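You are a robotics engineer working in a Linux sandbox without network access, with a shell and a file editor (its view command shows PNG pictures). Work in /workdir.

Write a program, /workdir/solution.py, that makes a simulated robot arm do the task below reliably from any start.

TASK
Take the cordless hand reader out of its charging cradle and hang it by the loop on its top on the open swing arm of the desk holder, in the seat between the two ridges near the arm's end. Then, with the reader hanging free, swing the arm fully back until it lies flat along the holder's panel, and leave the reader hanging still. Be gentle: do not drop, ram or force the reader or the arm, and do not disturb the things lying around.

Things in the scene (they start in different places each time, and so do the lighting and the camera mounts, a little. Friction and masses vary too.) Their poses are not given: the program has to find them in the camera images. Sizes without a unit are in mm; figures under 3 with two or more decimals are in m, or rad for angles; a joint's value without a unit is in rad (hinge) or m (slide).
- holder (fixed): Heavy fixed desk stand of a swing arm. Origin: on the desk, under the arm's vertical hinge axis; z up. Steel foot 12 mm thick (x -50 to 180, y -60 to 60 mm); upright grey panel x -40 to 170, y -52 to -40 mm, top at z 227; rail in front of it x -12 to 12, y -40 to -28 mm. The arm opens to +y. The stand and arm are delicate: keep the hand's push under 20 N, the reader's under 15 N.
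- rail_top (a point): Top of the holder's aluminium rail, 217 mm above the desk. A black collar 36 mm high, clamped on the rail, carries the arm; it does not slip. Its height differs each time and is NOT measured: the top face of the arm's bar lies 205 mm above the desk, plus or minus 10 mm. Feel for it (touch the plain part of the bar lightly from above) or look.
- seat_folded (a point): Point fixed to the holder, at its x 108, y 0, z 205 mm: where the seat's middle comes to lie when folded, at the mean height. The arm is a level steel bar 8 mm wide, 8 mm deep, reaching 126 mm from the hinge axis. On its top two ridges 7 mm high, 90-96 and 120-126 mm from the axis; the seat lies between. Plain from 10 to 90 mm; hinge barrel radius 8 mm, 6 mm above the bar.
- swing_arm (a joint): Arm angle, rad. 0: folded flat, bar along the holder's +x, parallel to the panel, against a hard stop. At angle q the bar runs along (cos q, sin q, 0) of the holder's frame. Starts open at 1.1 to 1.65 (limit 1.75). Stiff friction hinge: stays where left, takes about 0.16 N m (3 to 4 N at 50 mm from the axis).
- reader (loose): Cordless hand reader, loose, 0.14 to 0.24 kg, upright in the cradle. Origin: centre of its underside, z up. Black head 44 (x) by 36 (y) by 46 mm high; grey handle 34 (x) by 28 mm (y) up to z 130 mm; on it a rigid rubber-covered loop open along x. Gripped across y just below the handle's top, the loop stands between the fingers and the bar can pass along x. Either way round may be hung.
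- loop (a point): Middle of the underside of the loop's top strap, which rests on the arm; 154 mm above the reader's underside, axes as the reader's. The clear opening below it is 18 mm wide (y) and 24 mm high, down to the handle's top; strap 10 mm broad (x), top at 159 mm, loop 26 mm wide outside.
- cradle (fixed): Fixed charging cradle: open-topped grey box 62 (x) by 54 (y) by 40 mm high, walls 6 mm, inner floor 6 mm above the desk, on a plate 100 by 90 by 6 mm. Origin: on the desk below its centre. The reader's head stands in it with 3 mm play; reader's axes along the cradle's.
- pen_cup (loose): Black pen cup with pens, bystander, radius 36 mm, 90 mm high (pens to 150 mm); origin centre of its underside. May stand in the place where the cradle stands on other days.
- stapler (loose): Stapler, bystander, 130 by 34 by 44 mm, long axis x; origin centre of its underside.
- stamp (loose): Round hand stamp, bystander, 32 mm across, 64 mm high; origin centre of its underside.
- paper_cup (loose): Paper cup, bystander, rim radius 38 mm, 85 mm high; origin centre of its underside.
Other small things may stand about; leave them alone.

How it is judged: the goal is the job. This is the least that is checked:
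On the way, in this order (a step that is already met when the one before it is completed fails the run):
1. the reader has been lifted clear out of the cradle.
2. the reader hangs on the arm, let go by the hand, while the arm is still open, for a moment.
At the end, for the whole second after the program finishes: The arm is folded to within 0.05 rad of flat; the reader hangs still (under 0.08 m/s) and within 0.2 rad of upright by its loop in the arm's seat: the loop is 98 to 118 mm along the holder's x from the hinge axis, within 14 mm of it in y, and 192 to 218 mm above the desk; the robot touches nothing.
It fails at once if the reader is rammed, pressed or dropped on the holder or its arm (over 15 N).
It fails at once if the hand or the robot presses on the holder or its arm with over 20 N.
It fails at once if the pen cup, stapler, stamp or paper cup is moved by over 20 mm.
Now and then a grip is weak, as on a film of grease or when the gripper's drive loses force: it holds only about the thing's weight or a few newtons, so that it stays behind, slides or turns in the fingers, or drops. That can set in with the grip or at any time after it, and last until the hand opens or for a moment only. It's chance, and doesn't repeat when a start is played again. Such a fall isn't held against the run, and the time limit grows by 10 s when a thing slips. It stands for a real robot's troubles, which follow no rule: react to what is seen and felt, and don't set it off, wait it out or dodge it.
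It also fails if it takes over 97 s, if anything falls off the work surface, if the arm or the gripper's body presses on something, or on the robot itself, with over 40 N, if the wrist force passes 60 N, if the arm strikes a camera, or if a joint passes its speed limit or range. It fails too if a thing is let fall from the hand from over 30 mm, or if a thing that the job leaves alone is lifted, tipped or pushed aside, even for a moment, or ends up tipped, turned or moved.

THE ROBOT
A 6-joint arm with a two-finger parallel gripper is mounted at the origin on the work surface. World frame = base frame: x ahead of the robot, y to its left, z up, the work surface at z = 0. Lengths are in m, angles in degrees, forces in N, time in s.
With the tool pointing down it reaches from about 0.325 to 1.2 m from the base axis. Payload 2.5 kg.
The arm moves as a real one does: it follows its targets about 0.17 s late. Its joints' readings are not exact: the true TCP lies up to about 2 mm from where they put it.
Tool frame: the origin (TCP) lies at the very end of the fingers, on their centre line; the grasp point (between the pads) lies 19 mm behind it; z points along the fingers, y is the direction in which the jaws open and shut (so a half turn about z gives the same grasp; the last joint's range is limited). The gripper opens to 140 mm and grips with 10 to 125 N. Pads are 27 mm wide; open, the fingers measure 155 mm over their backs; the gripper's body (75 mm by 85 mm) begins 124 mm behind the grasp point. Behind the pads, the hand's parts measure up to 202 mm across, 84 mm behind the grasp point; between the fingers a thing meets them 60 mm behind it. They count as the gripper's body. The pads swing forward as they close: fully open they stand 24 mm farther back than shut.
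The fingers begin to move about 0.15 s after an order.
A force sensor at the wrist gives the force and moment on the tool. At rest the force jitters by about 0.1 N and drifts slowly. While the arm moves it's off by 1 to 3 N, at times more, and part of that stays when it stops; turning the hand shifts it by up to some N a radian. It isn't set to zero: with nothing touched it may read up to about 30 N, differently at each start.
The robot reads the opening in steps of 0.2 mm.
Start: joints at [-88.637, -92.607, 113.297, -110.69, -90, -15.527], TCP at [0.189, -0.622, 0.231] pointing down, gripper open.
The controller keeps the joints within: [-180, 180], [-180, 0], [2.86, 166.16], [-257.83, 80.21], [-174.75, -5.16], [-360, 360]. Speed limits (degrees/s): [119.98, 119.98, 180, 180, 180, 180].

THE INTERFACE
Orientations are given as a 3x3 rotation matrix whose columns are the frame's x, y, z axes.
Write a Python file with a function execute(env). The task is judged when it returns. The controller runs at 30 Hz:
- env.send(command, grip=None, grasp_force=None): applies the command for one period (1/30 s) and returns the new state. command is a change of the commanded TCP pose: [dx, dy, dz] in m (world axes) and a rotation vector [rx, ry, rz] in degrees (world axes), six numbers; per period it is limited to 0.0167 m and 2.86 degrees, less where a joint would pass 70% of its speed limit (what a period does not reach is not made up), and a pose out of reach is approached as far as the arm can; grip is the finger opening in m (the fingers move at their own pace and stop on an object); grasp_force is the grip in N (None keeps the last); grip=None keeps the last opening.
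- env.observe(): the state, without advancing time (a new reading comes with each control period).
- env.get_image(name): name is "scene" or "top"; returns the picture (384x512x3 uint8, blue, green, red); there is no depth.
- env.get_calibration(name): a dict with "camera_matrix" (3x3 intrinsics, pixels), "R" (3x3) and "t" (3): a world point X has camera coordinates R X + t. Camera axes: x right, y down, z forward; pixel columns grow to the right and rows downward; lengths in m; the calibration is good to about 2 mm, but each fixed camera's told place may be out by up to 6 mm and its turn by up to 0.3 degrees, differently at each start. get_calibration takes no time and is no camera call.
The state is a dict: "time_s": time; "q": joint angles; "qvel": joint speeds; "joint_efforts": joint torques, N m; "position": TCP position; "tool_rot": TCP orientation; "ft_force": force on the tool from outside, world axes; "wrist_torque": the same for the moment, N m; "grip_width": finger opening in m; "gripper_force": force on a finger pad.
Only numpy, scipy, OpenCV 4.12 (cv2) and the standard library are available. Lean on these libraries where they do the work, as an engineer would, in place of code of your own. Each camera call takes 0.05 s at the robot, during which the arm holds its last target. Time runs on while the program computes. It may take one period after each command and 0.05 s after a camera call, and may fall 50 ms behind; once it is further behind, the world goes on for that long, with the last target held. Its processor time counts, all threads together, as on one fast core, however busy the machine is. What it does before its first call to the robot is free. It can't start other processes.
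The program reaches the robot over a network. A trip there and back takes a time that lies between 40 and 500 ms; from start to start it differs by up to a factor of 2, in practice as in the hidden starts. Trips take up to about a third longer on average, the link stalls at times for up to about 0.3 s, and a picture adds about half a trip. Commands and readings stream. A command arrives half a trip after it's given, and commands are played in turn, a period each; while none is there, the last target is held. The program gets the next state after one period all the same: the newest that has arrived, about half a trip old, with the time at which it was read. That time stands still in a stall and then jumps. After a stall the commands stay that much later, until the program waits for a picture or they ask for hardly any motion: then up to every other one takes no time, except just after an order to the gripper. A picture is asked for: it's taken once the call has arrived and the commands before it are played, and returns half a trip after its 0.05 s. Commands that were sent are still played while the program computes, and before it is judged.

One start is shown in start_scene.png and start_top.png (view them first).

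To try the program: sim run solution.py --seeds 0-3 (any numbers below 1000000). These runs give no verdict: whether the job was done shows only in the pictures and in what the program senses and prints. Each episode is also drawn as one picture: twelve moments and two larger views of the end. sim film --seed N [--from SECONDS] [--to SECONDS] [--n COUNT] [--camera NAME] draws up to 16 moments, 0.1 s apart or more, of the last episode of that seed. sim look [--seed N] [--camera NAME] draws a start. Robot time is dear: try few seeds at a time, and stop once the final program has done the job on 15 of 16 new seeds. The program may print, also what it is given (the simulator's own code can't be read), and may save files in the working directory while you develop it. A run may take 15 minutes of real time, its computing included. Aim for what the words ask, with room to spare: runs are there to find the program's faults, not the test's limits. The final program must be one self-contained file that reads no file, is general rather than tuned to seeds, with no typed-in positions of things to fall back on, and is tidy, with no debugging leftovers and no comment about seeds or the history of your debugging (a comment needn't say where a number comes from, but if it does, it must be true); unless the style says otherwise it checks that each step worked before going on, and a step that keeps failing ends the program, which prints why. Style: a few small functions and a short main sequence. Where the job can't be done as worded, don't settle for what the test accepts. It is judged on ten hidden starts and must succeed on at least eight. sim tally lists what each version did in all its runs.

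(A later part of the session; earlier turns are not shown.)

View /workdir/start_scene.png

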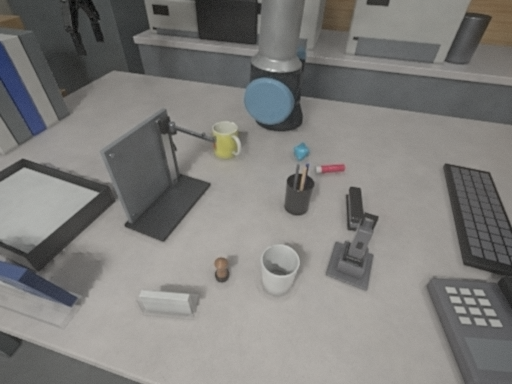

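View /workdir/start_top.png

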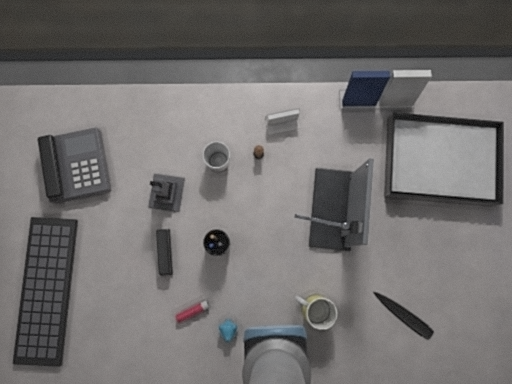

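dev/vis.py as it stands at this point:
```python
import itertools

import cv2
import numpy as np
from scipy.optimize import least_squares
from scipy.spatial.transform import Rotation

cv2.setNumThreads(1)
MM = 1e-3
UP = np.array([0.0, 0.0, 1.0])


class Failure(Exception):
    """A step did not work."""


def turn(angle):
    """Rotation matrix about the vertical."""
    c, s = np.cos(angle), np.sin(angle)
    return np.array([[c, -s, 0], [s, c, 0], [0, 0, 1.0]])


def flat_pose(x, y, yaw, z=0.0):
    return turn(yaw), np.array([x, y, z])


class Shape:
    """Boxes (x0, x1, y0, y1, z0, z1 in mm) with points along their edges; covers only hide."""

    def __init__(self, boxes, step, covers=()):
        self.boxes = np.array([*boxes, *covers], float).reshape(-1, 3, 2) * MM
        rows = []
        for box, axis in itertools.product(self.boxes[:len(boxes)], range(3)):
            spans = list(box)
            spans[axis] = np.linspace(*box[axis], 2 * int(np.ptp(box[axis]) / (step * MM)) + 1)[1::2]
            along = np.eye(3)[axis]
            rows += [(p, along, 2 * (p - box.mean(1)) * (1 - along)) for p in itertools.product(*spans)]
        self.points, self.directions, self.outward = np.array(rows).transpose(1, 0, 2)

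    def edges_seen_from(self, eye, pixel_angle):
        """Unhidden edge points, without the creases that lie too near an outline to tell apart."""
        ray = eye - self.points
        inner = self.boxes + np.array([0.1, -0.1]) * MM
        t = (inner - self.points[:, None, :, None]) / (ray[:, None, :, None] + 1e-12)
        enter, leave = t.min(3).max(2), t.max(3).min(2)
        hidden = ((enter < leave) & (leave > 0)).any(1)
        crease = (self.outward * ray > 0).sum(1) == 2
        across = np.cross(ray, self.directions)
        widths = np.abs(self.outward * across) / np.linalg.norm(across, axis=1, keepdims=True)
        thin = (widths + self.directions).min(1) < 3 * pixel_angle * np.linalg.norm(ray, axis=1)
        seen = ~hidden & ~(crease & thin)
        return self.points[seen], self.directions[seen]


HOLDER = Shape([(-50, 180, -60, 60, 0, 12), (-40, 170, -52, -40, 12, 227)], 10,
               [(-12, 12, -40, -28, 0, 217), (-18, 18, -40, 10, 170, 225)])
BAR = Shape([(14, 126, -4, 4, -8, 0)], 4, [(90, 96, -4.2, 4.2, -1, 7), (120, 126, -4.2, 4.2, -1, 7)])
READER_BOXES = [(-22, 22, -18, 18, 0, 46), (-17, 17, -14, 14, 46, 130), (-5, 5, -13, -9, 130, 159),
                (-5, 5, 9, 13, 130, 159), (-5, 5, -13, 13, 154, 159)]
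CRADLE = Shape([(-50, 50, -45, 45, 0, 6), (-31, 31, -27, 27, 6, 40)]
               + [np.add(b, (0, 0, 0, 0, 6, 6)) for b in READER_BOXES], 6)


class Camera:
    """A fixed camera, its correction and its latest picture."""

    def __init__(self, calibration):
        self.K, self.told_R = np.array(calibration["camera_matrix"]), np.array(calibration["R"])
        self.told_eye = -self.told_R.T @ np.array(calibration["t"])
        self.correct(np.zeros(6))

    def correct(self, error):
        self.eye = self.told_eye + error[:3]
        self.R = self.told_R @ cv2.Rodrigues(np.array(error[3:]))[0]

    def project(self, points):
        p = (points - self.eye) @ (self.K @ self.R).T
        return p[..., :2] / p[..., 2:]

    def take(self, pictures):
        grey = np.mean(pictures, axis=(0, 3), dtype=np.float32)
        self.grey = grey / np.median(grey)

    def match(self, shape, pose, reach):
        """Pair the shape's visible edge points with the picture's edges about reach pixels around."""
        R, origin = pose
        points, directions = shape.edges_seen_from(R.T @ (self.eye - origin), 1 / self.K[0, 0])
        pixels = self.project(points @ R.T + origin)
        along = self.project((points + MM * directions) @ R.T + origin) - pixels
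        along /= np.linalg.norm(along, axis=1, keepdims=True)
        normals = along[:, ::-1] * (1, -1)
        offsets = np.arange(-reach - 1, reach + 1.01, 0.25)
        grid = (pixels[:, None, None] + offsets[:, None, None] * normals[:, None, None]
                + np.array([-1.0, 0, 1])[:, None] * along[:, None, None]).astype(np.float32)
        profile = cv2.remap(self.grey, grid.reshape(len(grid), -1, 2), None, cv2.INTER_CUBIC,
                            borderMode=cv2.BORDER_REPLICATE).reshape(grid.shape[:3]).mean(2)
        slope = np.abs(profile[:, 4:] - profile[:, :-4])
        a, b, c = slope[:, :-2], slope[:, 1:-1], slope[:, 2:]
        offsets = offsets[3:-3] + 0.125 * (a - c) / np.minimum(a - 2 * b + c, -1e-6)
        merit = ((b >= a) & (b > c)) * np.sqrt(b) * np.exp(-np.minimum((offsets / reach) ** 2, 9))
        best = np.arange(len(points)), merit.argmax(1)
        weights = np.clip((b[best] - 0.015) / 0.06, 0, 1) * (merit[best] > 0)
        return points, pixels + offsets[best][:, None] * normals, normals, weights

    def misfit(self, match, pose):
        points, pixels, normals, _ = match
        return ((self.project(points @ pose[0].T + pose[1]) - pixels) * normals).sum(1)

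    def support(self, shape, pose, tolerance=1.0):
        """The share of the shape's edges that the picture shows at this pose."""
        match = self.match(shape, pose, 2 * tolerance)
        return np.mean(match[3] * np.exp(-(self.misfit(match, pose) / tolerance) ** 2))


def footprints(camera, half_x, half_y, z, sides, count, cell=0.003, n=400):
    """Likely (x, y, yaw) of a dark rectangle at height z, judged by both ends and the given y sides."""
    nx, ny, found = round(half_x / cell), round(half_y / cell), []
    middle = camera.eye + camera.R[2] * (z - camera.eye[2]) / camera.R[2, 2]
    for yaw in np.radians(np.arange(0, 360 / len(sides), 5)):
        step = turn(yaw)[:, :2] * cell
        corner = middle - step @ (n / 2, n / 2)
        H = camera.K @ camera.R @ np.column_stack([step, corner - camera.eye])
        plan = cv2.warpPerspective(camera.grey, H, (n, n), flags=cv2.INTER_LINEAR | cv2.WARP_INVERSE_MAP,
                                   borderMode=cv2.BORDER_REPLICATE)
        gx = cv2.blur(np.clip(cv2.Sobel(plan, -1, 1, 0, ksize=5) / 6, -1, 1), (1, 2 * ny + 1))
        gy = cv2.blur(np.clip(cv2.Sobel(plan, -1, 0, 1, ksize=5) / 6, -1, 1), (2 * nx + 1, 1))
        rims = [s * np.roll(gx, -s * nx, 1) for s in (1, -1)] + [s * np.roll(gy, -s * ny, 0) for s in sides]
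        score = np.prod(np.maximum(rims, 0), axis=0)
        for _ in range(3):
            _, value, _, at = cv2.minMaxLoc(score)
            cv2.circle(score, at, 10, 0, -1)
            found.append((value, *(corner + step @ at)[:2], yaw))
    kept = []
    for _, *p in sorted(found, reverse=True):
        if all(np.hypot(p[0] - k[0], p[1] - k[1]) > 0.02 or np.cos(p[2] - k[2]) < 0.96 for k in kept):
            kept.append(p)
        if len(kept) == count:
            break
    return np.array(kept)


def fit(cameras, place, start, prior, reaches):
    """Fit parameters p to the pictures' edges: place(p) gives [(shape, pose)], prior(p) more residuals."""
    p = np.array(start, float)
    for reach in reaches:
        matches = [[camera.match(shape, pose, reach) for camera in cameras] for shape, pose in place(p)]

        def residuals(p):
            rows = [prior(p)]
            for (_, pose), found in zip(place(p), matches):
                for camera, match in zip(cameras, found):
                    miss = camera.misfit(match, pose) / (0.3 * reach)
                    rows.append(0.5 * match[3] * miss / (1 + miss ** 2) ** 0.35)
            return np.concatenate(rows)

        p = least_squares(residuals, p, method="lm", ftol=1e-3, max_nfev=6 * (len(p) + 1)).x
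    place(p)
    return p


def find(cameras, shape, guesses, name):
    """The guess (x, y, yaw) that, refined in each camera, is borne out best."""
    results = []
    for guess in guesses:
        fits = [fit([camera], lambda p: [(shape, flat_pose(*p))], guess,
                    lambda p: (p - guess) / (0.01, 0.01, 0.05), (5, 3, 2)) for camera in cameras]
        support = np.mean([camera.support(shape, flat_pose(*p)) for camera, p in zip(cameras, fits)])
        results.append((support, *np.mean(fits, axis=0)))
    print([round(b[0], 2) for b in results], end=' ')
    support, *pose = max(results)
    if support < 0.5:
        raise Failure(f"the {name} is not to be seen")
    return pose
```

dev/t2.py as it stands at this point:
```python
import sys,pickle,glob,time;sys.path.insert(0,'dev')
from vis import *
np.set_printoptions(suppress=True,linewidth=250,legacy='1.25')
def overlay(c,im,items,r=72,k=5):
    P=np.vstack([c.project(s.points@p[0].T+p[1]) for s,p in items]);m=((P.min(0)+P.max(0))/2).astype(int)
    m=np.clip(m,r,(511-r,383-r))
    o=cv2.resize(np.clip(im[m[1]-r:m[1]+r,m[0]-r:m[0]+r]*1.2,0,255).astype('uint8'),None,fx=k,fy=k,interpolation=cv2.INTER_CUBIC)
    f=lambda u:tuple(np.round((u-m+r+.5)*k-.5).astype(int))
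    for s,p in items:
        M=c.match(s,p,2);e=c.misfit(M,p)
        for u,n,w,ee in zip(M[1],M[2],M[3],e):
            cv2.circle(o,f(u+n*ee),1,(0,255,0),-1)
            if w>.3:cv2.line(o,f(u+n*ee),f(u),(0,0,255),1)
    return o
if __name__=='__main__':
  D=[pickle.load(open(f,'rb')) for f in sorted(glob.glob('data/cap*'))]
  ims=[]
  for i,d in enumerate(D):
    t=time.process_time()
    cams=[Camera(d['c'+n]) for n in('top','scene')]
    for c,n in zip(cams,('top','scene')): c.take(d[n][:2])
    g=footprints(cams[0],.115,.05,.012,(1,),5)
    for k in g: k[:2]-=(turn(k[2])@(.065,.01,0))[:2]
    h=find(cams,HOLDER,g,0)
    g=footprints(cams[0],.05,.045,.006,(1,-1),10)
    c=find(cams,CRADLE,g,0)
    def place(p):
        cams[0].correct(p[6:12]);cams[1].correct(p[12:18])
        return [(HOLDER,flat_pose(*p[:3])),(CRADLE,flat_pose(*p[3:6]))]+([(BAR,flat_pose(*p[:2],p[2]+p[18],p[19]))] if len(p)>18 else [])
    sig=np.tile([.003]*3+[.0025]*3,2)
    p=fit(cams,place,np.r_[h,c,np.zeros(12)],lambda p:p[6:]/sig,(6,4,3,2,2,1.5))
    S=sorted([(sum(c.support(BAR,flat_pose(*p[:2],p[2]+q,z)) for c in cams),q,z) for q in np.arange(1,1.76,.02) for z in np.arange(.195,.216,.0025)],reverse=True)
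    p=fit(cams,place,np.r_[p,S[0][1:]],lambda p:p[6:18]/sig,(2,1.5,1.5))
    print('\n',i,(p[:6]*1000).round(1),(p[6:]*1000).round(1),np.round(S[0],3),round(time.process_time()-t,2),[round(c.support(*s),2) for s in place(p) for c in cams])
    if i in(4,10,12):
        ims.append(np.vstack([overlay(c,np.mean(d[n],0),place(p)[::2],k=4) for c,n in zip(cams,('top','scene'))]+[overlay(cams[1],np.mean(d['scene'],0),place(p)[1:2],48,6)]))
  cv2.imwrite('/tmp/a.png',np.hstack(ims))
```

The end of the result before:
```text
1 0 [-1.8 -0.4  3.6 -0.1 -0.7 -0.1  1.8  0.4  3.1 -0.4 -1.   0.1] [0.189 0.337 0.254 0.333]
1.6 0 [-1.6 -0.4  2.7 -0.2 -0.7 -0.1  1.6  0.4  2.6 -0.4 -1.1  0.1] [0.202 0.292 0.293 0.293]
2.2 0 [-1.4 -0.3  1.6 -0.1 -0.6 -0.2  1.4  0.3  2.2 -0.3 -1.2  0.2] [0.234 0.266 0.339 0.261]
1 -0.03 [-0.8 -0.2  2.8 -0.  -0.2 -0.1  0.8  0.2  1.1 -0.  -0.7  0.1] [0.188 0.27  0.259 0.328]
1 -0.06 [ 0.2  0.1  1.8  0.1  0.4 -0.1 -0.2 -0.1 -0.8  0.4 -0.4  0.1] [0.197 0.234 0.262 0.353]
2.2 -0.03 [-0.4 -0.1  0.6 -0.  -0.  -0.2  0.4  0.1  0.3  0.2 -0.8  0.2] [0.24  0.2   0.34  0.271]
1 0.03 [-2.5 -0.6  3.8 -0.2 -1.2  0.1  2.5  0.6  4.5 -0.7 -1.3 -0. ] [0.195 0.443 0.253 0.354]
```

```bash
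cd /workdir; python3 - <<'E'
s=open('dev/vis.py').read()
s=s.replace('''        self.correct(np.zeros(6))
''','''        self.correct(np.zeros(7))
''').replace('''np.array(error[3:]))[0]
''','''np.array(error[3:6]))[0]
        self.barrel = BARREL + error[6]
''').replace('''        p = (points - self.eye) @ (self.K @ self.R).T
        return p[..., :2] / p[..., 2:]
''','''        p = (points - self.eye) @ self.R.T
        p = p[:, :2] / p[:, 2:]
        return p * (1 - self.barrel * (p ** 2).sum(1, keepdims=True)) @ self.K[:2, :2].T + self.K[:2, 2]
''').replace("self.grey = grey / np.median(grey)","self.grey = grey / np.median(grey)\n        self.light = self.grey ** GAMMA").replace("profile = cv2.remap(self.grey","profile = cv2.remap(self.light").replace("UP = np","GAMMA, BARREL = 1.8, 0.035\nUP = np").replace("    print([round(b[0], 2) for b in results], end=' ')\n","")
open('dev/vis.py','w').write(s)
E
cat > dev/mot.py <<'E'

CAMERA_SIGMA = np.tile([0.003] * 3 + [0.0025] * 3 + [0.015], 2)
PERIOD = 1 / 30

class Scene:
    def __init__(self, env):
        self.env = env
        self.cameras = self.top, self.side = [Camera(env.get_calibration(n)) for n in ("top", "scene")]
        self.felt = None
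        self.look()
        guesses = footprints(self.top, 0.115, 0.05, 0.012, (1,), 5)
        guesses = [g - turn(g[2]) @ (0.065, 0.01, 0) for g in guesses]
        holder = find(self.cameras, HOLDER, guesses, "holder")
        cradle = find(self.cameras, CRADLE, footprints(self.top, 0.05, 0.045, 0.006, (1, -1), 8), "cradle")
        self.p = np.r_[holder, cradle, np.zeros(14)]
        self.adjust((6, 4, 3, 2))
        _, q, z = max((sum(c.support(BAR, flat_pose(*self.p[:2], self.p[2] + q, z)) for c in self.cameras), q, z)
                      for q in np.arange(1, 1.76, .02) for z in np.arange(.195, .216, .0025))
        self.p = np.r_[self.p, q, z]
        self.adjust((2, 1.5, 1.5))
    def look(self):
        self.top.take([self.env.get_image("top")]); self.side.take([self.env.get_image("scene")])
    def place(self, p):
        self.top.correct(p[6:13]); self.side.correct(p[13:20])
        return [(HOLDER,flat_pose(*p[:3])),(CRADLE,flat_pose(*p[3:6]))]+([(BAR,flat_pose(*p[:2],p[2]+p[20],p[21]))] if len(p)>20 else [])
    def adjust(self, reaches):
        self.p = fit(self.cameras, self.place, self.p, lambda p: p[6:20] / CAMERA_SIGMA, reaches)

def down(yaw):
    return turn(yaw) @ np.diag([1.0, -1, -1])

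class Robot:
    def __init__(self, env):
        self.env = env
        self.state = env.observe()
        self.position, self.rot = np.array(self.state["position"]), np.array(self.state["tool_rot"])
    def step(self, position=None, rot=None, **grip):
        position = self.position if position is None else position
        rot = self.rot if rot is None else rot
        command = np.r_[position - self.position, Rotation.from_matrix(rot @ self.rot.T).as_rotvec(degrees=True)]
        self.position, self.rot = np.array(position), rot
        self.state = self.env.send(command, **grip)
    def wait(self, seconds, **grip):
        for _ in range(round(seconds / PERIOD)): self.step(**grip)
    def move(self, position, rot=None, speed=0.25):
        p0, r0 = self.position, self.rot
        rv = Rotation.from_matrix((r0 if rot is None else rot) @ r0.T).as_rotvec()
        d = np.linalg.norm(position - p0)
        T = max(1.57 * d / speed, 1.57 * np.linalg.norm(rv) / 1.2, (5 * d / 0.8) ** .5, .2)
        for u in np.linspace(0, 1, int(T / PERIOD) + 2)[1:]:
            s = (1 - np.cos(np.pi * u)) / 2
            self.step(p0 + s * (position - p0), Rotation.from_rotvec(s * rv).as_matrix() @ r0)
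    def probe(self, d, dist, speed, thr):
        self.wait(.5)
        f0 = self.state['ft_force']
        for i in range(int(dist / speed / PERIOD)):
            self.step(self.position + d * speed * PERIOD)
            if (f0 - self.state['ft_force']) @ d > thr:
                p = np.array(self.state['position'])
                self.wait(.5)
                self.move(p - d * .004)
                return p

def execute(env):
    sc = Scene(env); r = Robot(env); p = sc.p
    print(np.round(p * 1000, 1), env.observe()['time_s'])
    th = p[2] + p[20]; B = lambda *v: turn(th) @ np.array(v) * MM + (p[0], p[1], p[21])
    R = max((down(th), down(th + np.pi)), key=lambda R: np.trace(R @ r.rot.T))
    r.step(grip=.04, grasp_force=10)
    r.move(r.position * (1, 1, 0) + UP * .29)
    r.move(B(108, 0, 70), R)
    r.move(B(108, 0, -12), speed=.1)
    r.wait(.4); print(r.state['position'] - r.position)
    for w in np.linspace(.04, .008, 40): r.step(grip=w)
    r.wait(.6); print(r.state['grip_width'], r.state['gripper_force'])
    r.wait(.5, grip=.025)
    r.move(B(108, 0, 25)); r.step(grip=0)
    r.move(B(55, 0, 25)); r.move(B(55, 0, 6))
    t = r.probe(-UP, .015, .003, 2); print('top', t - B(55, 0, 0))
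    r.move(B(55, 0, 25)); r.move(B(150, 0, 25)); r.move(B(150, 0, -10))
    t = r.probe(-turn(th)[:, 0], .02, .003, 2); print('end', turn(th).T @ (t - B(126 + 13.5, 0, 0)))
    r.move(B(160, 0, -10))
    r.move(B(160, 0, 40)); r.step(grip=.06)
    R = max((down(p[5]), down(p[5] + np.pi)), key=lambda R: np.trace(R @ r.rot.T))
    C = lambda z: np.array([p[3], p[4], z])
    r.move(C(.22), R); r.move(C(.096), speed=.12); r.wait(.4); sc.look()
    r.wait(1.2, grip=0, grasp_force=40); print(r.state['grip_width'], r.state['gripper_force'])
    r.move(C(.16), speed=.06); r.wait(.5); sc.look()
    r.move(C(.26)); r.wait(.5); sc.look()
    R = max((down(th), down(th + np.pi)), key=lambda R: np.trace(R @ r.rot.T))
    r.move(B(165, 0, -64 + 11.5), R); r.wait(.5); sc.look()
E
cat > dev/log.py <<'E'


_execute = execute
def execute(env):
    import pickle, time
    L = {'S': [], 'C': [], 'I': [], 'cal': {n: env.get_calibration(n) for n in ('top', 'scene')}, 'out': []}
    class W:
        def send(s, c, **k):
            st = env.send(c, **k); L['S'].append(st); L['C'].append((np.array(c), k)); return st
        def observe(s): return env.observe()
        def get_calibration(s, n): return env.get_calibration(n)
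        def get_image(s, n):
            im = env.get_image(n); L['I'].append((n, im, env.observe())); return im
    np.set_printoptions(suppress=True, linewidth=200, precision=4, legacy='1.25')
    try: _execute(W())
    finally:
        name = '/workdir/data/log_%d.pkl' % (time.time() * 1000 % 1e9)
        print(name); pickle.dump(L, open(name, 'wb'))
E
cat dev/vis.py dev/mot.py dev/log.py > dev/x.py; sim run dev/x.py --seeds 1; python3 -c "import matplotlib"
```

```text
seed 1: ran (37.62 s, 1.12 s of it while the program computed)
  peaks (forces smoothed over 0.04 s; joint_speed as a share of its limit): {'wrist_N': 11.51, 'joint_speed': 0.28}
  printed:
    [ 470.4 -150.6  269.5  488.3  137.9 2678.9    1.3   -2.2   -0.4    3.2    1.7   -1.1   -0.5   -1.3    2.2    3.4    0.2   -2.5    2.2    2.9 1275.7  204.1] 1.4167
    [-0.     -0.      0.0002]
    0.008015 2.8558071702718735
    top [ 0.     -0.     -0.0017]
    end [-0.0033  0.     -0.01  ]
    0.027022 40.85923254489899
    /workdir/data/log_222474654.pkl
seed 1 drawn, picture: /workdir/pics/film_17_1.png
1 run
Traceback (most recent call last):
  File "<string>", line 1, in <module>
    import matplotlib
ModuleNotFoundError: No module named 'matplotlib'
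```

View /workdir/pics/film_17_1.png

```bash
cd /workdir; cat > dev/plot.py <<'E'
import sys,pickle,numpy as np,cv2
L=pickle.load(open(sys.argv[1],'rb'));S=L['S']
t=np.array([s['time_s'] for s in S]);t0,t1=(float(sys.argv[2]),float(sys.argv[3])) if len(sys.argv)>2 else (t[0],t[-1])
m=(t>=t0)&(t<=t1);g=lambda k:np.array([s[k] for s in S]).reshape(len(S),-1)[m]
rows=[('pos mm',g('position')*1e3-g('position')[0]*1e3),('F',g('ft_force')-g('ft_force')[0]),('M',g('wrist_torque')-g('wrist_torque')[0]),('w mm, gf',np.c_[np.minimum(g('grip_width')*1e3,60),g('gripper_force')])]
W,H=1800,300;out=[]
for n,a in rows:
    im=np.full((H,W,3),255,'uint8');lo,hi=a.min(),a.max()+1e-9
    X=lambda x:(60+(x-t0)/(t1-t0)*(W-70));Y=lambda y:H-15-(y-lo)/(hi-lo)*(H-30)
    for x in np.arange(np.ceil(t0),t1,1 if t1-t0<40 else 2): cv2.line(im,(int(X(x)),0),(int(X(x)),H),(225,)*3);cv2.putText(im,'%d'%x,(int(X(x)),H-2),0,.4,0)
    for y in np.linspace(lo,hi,7): cv2.line(im,(60,int(Y(y))),(W,int(Y(y))),(225,)*3);cv2.putText(im,'%.2f'%y,(0,int(Y(y))),0,.4,0)
    for j in range(a.shape[1]): cv2.polylines(im,[np.c_[X(t[m]),Y(a[:,j])].astype('int32')],False,[(0,0,255),(0,150,0),(255,0,0)][j],1,cv2.LINE_AA)
    cv2.putText(im,n,(70,14),0,.5,0);out.append(im)
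cv2.imwrite('/tmp/p.png',np.vstack(out))
E
python3 dev/plot.py data/log_222474654.pkl; python3 -c "
import pickle,numpy as np,cv2
np.set_printoptions(suppress=True,precision=2,linewidth=200)
L=pickle.load(open('data/log_222474654.pkl','rb'));S=L['S']
cv2.imwrite('/tmp/a.png',np.vstack([np.hstack([cv2.resize(im[40:300,120:400],None,fx=1.7,fy=1.7,interpolation=2) for n,im,s in L['I'][2:] if n==k]) for k in('top','scene')]))
c=np.cumsum([c[0][:3] for c in L['C']],0)+S[0]['position']
F=np.array([s['ft_force'] for s in S]);d=np.linalg.norm(F[5:]-F[:-5],axis=1)
for i,s in enumerate(S):
  if 14<s['time_s']<24 and np.linalg.norm(F[i:i+8]-F[i-12],axis=1).max()>2.5: print('%.3f'%s['time_s'],c[i]*1e3,s['position']*1e3,s['ft_force'],round(s['gripper_force'],1))
"
```

View /tmp/p.png

View /tmp/a.png

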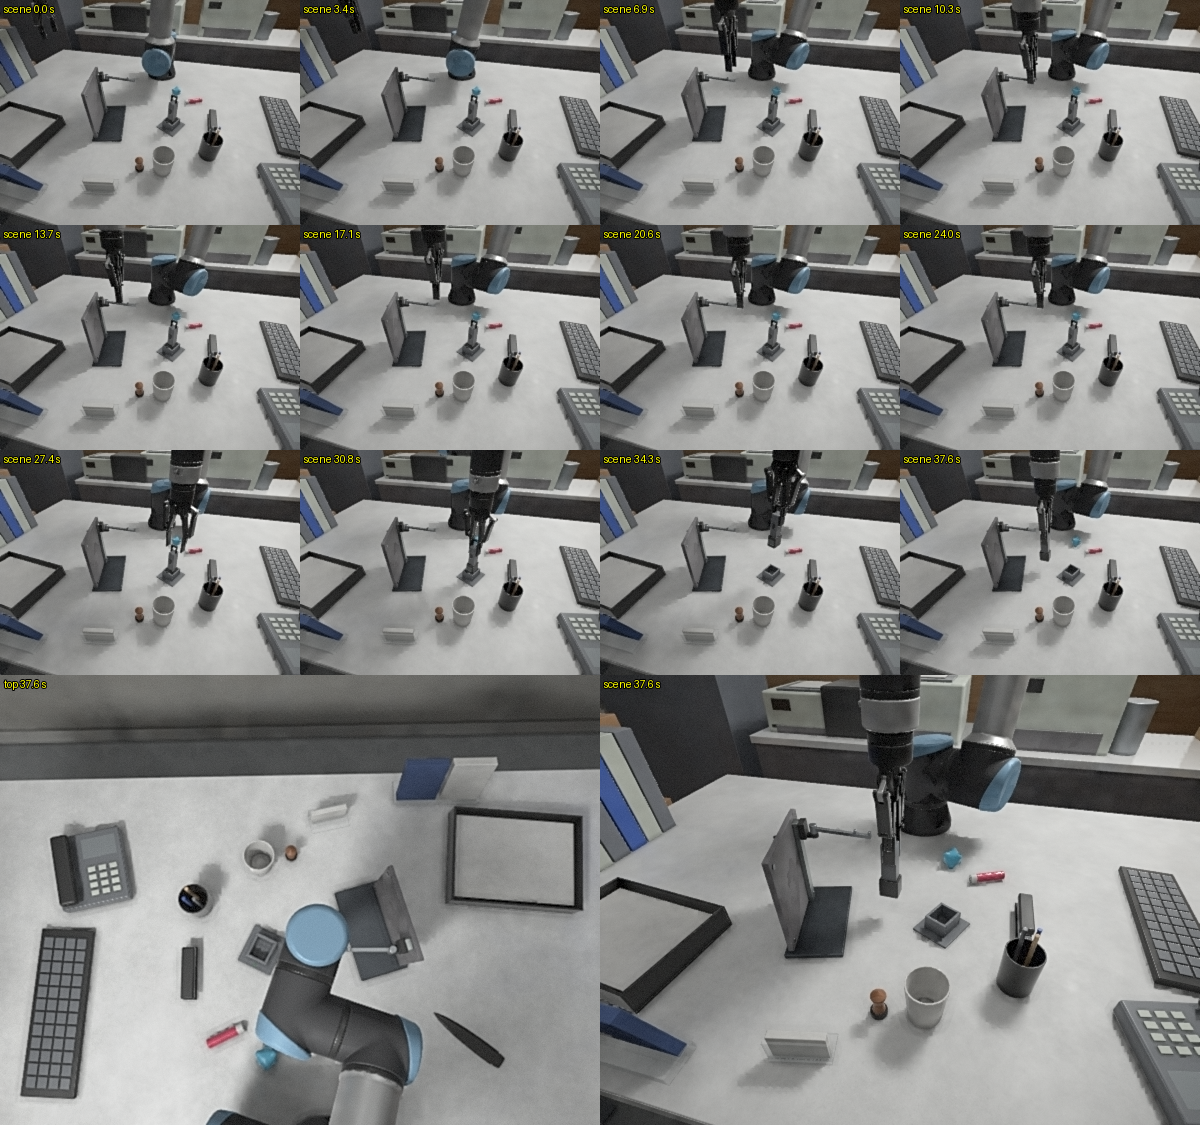

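```text
14.908 [471.81 -95.65 202.31] [471.81 -95.65 203.09] [ 0.78 -7.27 -3.1 ] 0.0
14.950 [471.81 -95.65 202.21] [471.78 -95.61 202.94] [ 0.67 -7.33 -3.3 ] 0.0
14.983 [471.81 -95.65 202.11] [471.82 -95.63 202.85] [ 0.8  -7.25 -3.12] 0.0
15.008 [471.81 -95.65 202.01] [471.81 -95.64 202.8 ] [ 0.79 -7.46 -3.12] 0.0
15.042 [471.81 -95.65 201.91] [471.8  -95.65 202.66] [ 0.86 -7.33 -3.15] 0.0
15.067 [471.81 -95.65 201.81] [471.79 -95.63 202.59] [ 0.71 -7.14 -2.42] 0.4
15.108 [471.81 -95.65 201.71] [471.84 -95.64 202.52] [ 0.29 -6.88 -1.29] 1.0
15.150 [471.81 -95.65 201.61] [471.85 -95.65 202.44] [-0.26 -6.48 -0.08] 1.6
15.183 [471.81 -95.65 201.61] [471.87 -95.66 202.38] [-0.73 -6.01  1.07] 2.2
15.217 [471.81 -95.65 201.61] [471.93 -95.67 202.38] [-1.3  -5.49  2.16] 2.8
15.242 [471.81 -95.65 201.61] [471.92 -95.69 202.31] [-1.49 -5.17  3.14] 3.2
15.283 [471.81 -95.65 201.61] [471.96 -95.67 202.29] [-2.17 -4.7   4.38] 3.9
15.317 [471.81 -95.65 201.61] [472.   -95.67 202.25] [-2.37 -4.23  5.31] 4.4
15.350 [471.81 -95.65 201.61] [472.   -95.69 202.21] [-2.39 -4.14  6.08] 4.6
15.375 [471.81 -95.65 201.61] [472.02 -95.71 202.19] [-2.48 -4.1   6.24] 4.8
15.408 [471.81 -95.65 201.61] [472.05 -95.7  202.19] [-2.57 -3.89  6.57] 4.9
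15.442 [471.81 -95.65 201.61] [472.05 -95.69 202.16] [-2.61 -3.81  6.87] 5.0
15.483 [471.81 -95.65 201.61] [472.07 -95.68 202.17] [-2.68 -3.75  6.91] 5.1
15.517 [471.81 -95.65 201.61] [472.07 -95.69 202.14] [-2.67 -3.64  6.95] 5.1
15.533 [471.81 -95.65 201.61] [472.07 -95.7  202.17] [-2.72 -3.64  6.92] 5.1
15.533 [471.81 -95.65 201.61] [472.07 -95.7  202.17] [-2.72 -3.64  6.92] 5.1
15.608 [471.81 -95.65 201.61] [472.09 -95.7  202.16] [-2.71 -3.59  7.04] 5.1
15.650 [471.81 -95.65 201.61] [472.1  -95.7  202.18] [-2.71 -3.64  7.  ] 5.2
15.675 [471.81 -95.65 201.85] [472.09 -95.72 202.15] [-2.76 -3.66  7.11] 5.2
15.708 [471.81 -95.65 202.53] [472.08 -95.71 202.16] [-2.87 -3.57  7.04] 5.2
15.742 [471.82 -95.66 203.51] [472.08 -95.72 202.16] [-2.75 -3.57  7.06] 5.2
15.775 [471.83 -95.66 204.6 ] [472.07 -95.69 202.14] [-2.68 -3.6   7.01] 5.2
15.817 [471.84 -95.66 205.58] [472.08 -95.71 202.14] [-2.64 -3.72  6.77] 5.1
15.833 [471.85 -95.67 206.26] [472.12 -95.72 202.21] [-2.56 -3.83  6.57] 5.0
15.867 [471.85 -95.67 206.5 ] [472.07 -95.68 202.28] [-2.06 -4.59  4.69] 4.1
15.908 [471.85 -95.67 206.89] [471.95 -95.64 202.49] [-0.2  -6.12 -0.72] 1.4
15.942 [471.85 -95.67 208.02] [471.9  -95.66 202.82] [ 1.   -7.49 -3.59] 0.0
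15.975 [471.84 -95.67 209.83] [471.82 -95.63 203.28] [ 0.77 -7.56 -3.4 ] 0.0
16.008 [471.84 -95.66 212.18] [471.84 -95.61 203.93] [ 0.81 -7.71 -3.25] 0.0
16.042 [471.83 -95.66 214.92] [471.82 -95.65 204.58] [ 0.69 -7.46 -3.45] 0.0
16.083 [471.83 -95.66 217.85] [471.87 -95.67 205.36] [ 0.6  -7.77 -3.59] 0.0
16.117 [471.82 -95.66 220.79] [471.85 -95.63 206.02] [ 0.53 -7.67 -3.85] 0.0
16.150 [471.82 -95.65 223.53] [471.81 -95.63 206.88] [ 0.68 -7.3  -3.75] 0.0
16.183 [471.81 -95.65 225.88] [471.76 -95.61 208.05] [ 0.24 -6.88 -3.83] 0.0
16.208 [471.81 -95.65 227.69] [471.73 -95.57 209.16] [ 0.36 -7.15 -4.15] 0.0
16.250 [471.81 -95.65 228.82] [471.73 -95.57 211.51] [ 0.65 -6.99 -4.23] 0.0
16.267 [471.81 -95.65 229.21] [471.72 -95.59 212.57] [ 0.95 -6.54 -3.89] 0.0
16.308 [471.82 -95.24 229.21] [471.76 -95.62 215.53] [ 1.03 -6.63 -3.41] 0.0
17.042 [474.23  -1.09 229.21] [473.7  -31.4  229.16] [ 0.8  -7.04 -3.35] 0.0
17.075 [474.24  -0.68 229.21] [473.82 -26.14 229.18] [ 0.51 -6.94 -3.83] 0.0
22.708 [473.89 -14.58 194.21] [473.9  -13.77 194.17] [ 0.76 -7.33 -3.22] 0.0
22.742 [473.88 -14.68 194.21] [473.91 -13.88 194.21] [ 0.82 -7.42 -3.23] 0.0
22.775 [473.88 -14.78 194.21] [473.87 -13.97 194.17] [ 0.99 -7.19 -3.11] 0.0
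22.817 [473.88 -14.88 194.21] [473.91 -14.11 194.22] [ 0.88 -7.27 -3.11] 0.0
22.850 [473.88 -14.98 194.21] [473.9  -14.19 194.21] [ 0.97 -7.25 -3.24] 0.0
22.875 [473.87 -15.08 194.21] [473.89 -14.28 194.22] [ 0.9  -7.17 -3.08] 0.0
22.917 [473.87 -15.18 194.21] [473.88 -14.38 194.16] [ 0.99 -5.92 -3.09] 0.7
22.950 [473.87 -15.28 194.21] [473.87 -14.42 194.18] [ 1.08 -4.86 -2.83] 1.1
22.975 [473.87 -15.28 194.21] [473.87 -14.44 194.16] [ 1.07 -4.29 -2.92] 1.5
23.008 [473.87 -15.28 194.21] [473.85 -14.47 194.14] [ 1.16 -3.27 -2.68] 2.0
23.050 [473.87 -15.28 194.21] [473.85 -14.53 194.11] [ 1.07 -1.95 -2.7 ] 2.6
23.083 [473.87 -15.28 194.21] [473.86 -14.53 194.12] [ 1.21 -0.96 -2.56] 3.0
23.117 [473.87 -15.28 194.21] [473.82 -14.55 194.08] [ 1.19 -0.22 -2.39] 3.5
23.150 [473.87 -15.28 194.21] [473.83 -14.61 194.07] [ 1.08  0.35 -2.13] 3.8
23.183 [473.87 -15.28 194.21] [473.84 -14.61 194.08] [ 1.22  0.77 -2.14] 4.0
23.217 [473.87 -15.28 194.21] [473.86 -14.63 194.09] [ 1.37  1.03 -2.11] 4.1
23.242 [473.87 -15.28 194.21] [473.85 -14.62 194.07] [ 1.27  1.22 -2.  ] 4.2
23.267 [473.87 -15.28 194.21] [473.85 -14.63 194.07] [ 1.28  1.4  -2.02] 4.3
23.317 [473.87 -15.28 194.21] [473.85 -14.61 194.08] [ 1.26  1.47 -2.07] 4.3
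23.350 [473.87 -15.28 194.21] [473.83 -14.63 194.05] [ 1.26  1.56 -1.95] 4.4
23.383 [473.87 -15.28 194.21] [473.83 -14.63 194.06] [ 1.33  1.65 -1.91] 4.4
23.408 [473.87 -15.28 194.21] [473.85 -14.61 194.08] [ 1.26  1.58 -1.96] 4.4
23.442 [473.87 -15.28 194.21] [473.86 -14.63 194.07] [ 1.27  1.59 -2.1 ] 4.4
23.467 [473.87 -15.04 194.21] [473.83 -14.62 194.04] [ 1.25  1.66 -1.88] 4.4
23.517 [473.89 -14.37 194.21] [473.84 -14.64 194.07] [ 1.39  1.64 -2.  ] 4.4
23.542 [473.91 -13.4  194.22] [473.84 -14.62 194.05] [ 1.25  1.7  -1.9 ] 4.4
23.583 [473.93 -12.32 194.23] [473.83 -14.64 194.06] [ 1.21  1.73 -2.01] 4.4
23.617 [473.96 -11.35 194.23] [473.83 -14.57 194.06] [ 1.29  1.31 -1.97] 4.3
23.642 [473.97 -10.68 194.24] [473.83 -14.53 194.07] [ 1.14  0.58 -2.11] 3.9
23.683 [473.98 -10.44 194.24] [473.86 -14.4  194.11] [ 1.07 -2.81 -2.45] 2.2
23.717 [473.99 -10.04 194.24] [473.85 -14.23 194.13] [ 0.74 -7.5  -3.1 ] 0.1
23.750 [474.02  -8.87 194.24] [473.88 -13.85 194.17] [ 0.76 -7.66 -3.15] 0.0
23.783 [474.07  -7.03 194.23] [473.91 -13.28 194.2 ] [ 0.95 -7.56 -3.06] 0.0
23.817 [474.13  -4.67 194.23] [473.94 -12.62 194.22] [ 0.9  -7.73 -3.21] 0.0
23.842 [474.2   -1.97 194.23] [473.93 -12.15 194.21] [ 0.8  -7.45 -3.18] 0.0
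23.875 [474.27   0.84 194.22] [473.94 -11.58 194.21] [ 0.89 -7.28 -3.19] 0.0
23.917 [474.35   3.54 194.22] [473.99 -10.67 194.22] [ 0.66 -8.03 -3.21] 0.0
23.942 [474.41   5.91 194.21] [473.98  -9.98 194.2 ] [ 1.11 -7.71 -3.2 ] 0.0
23.967 [474.46   7.75 194.21] [474.01  -9.07 194.2 ] [ 1.2  -7.28 -2.9 ] 0.0
```

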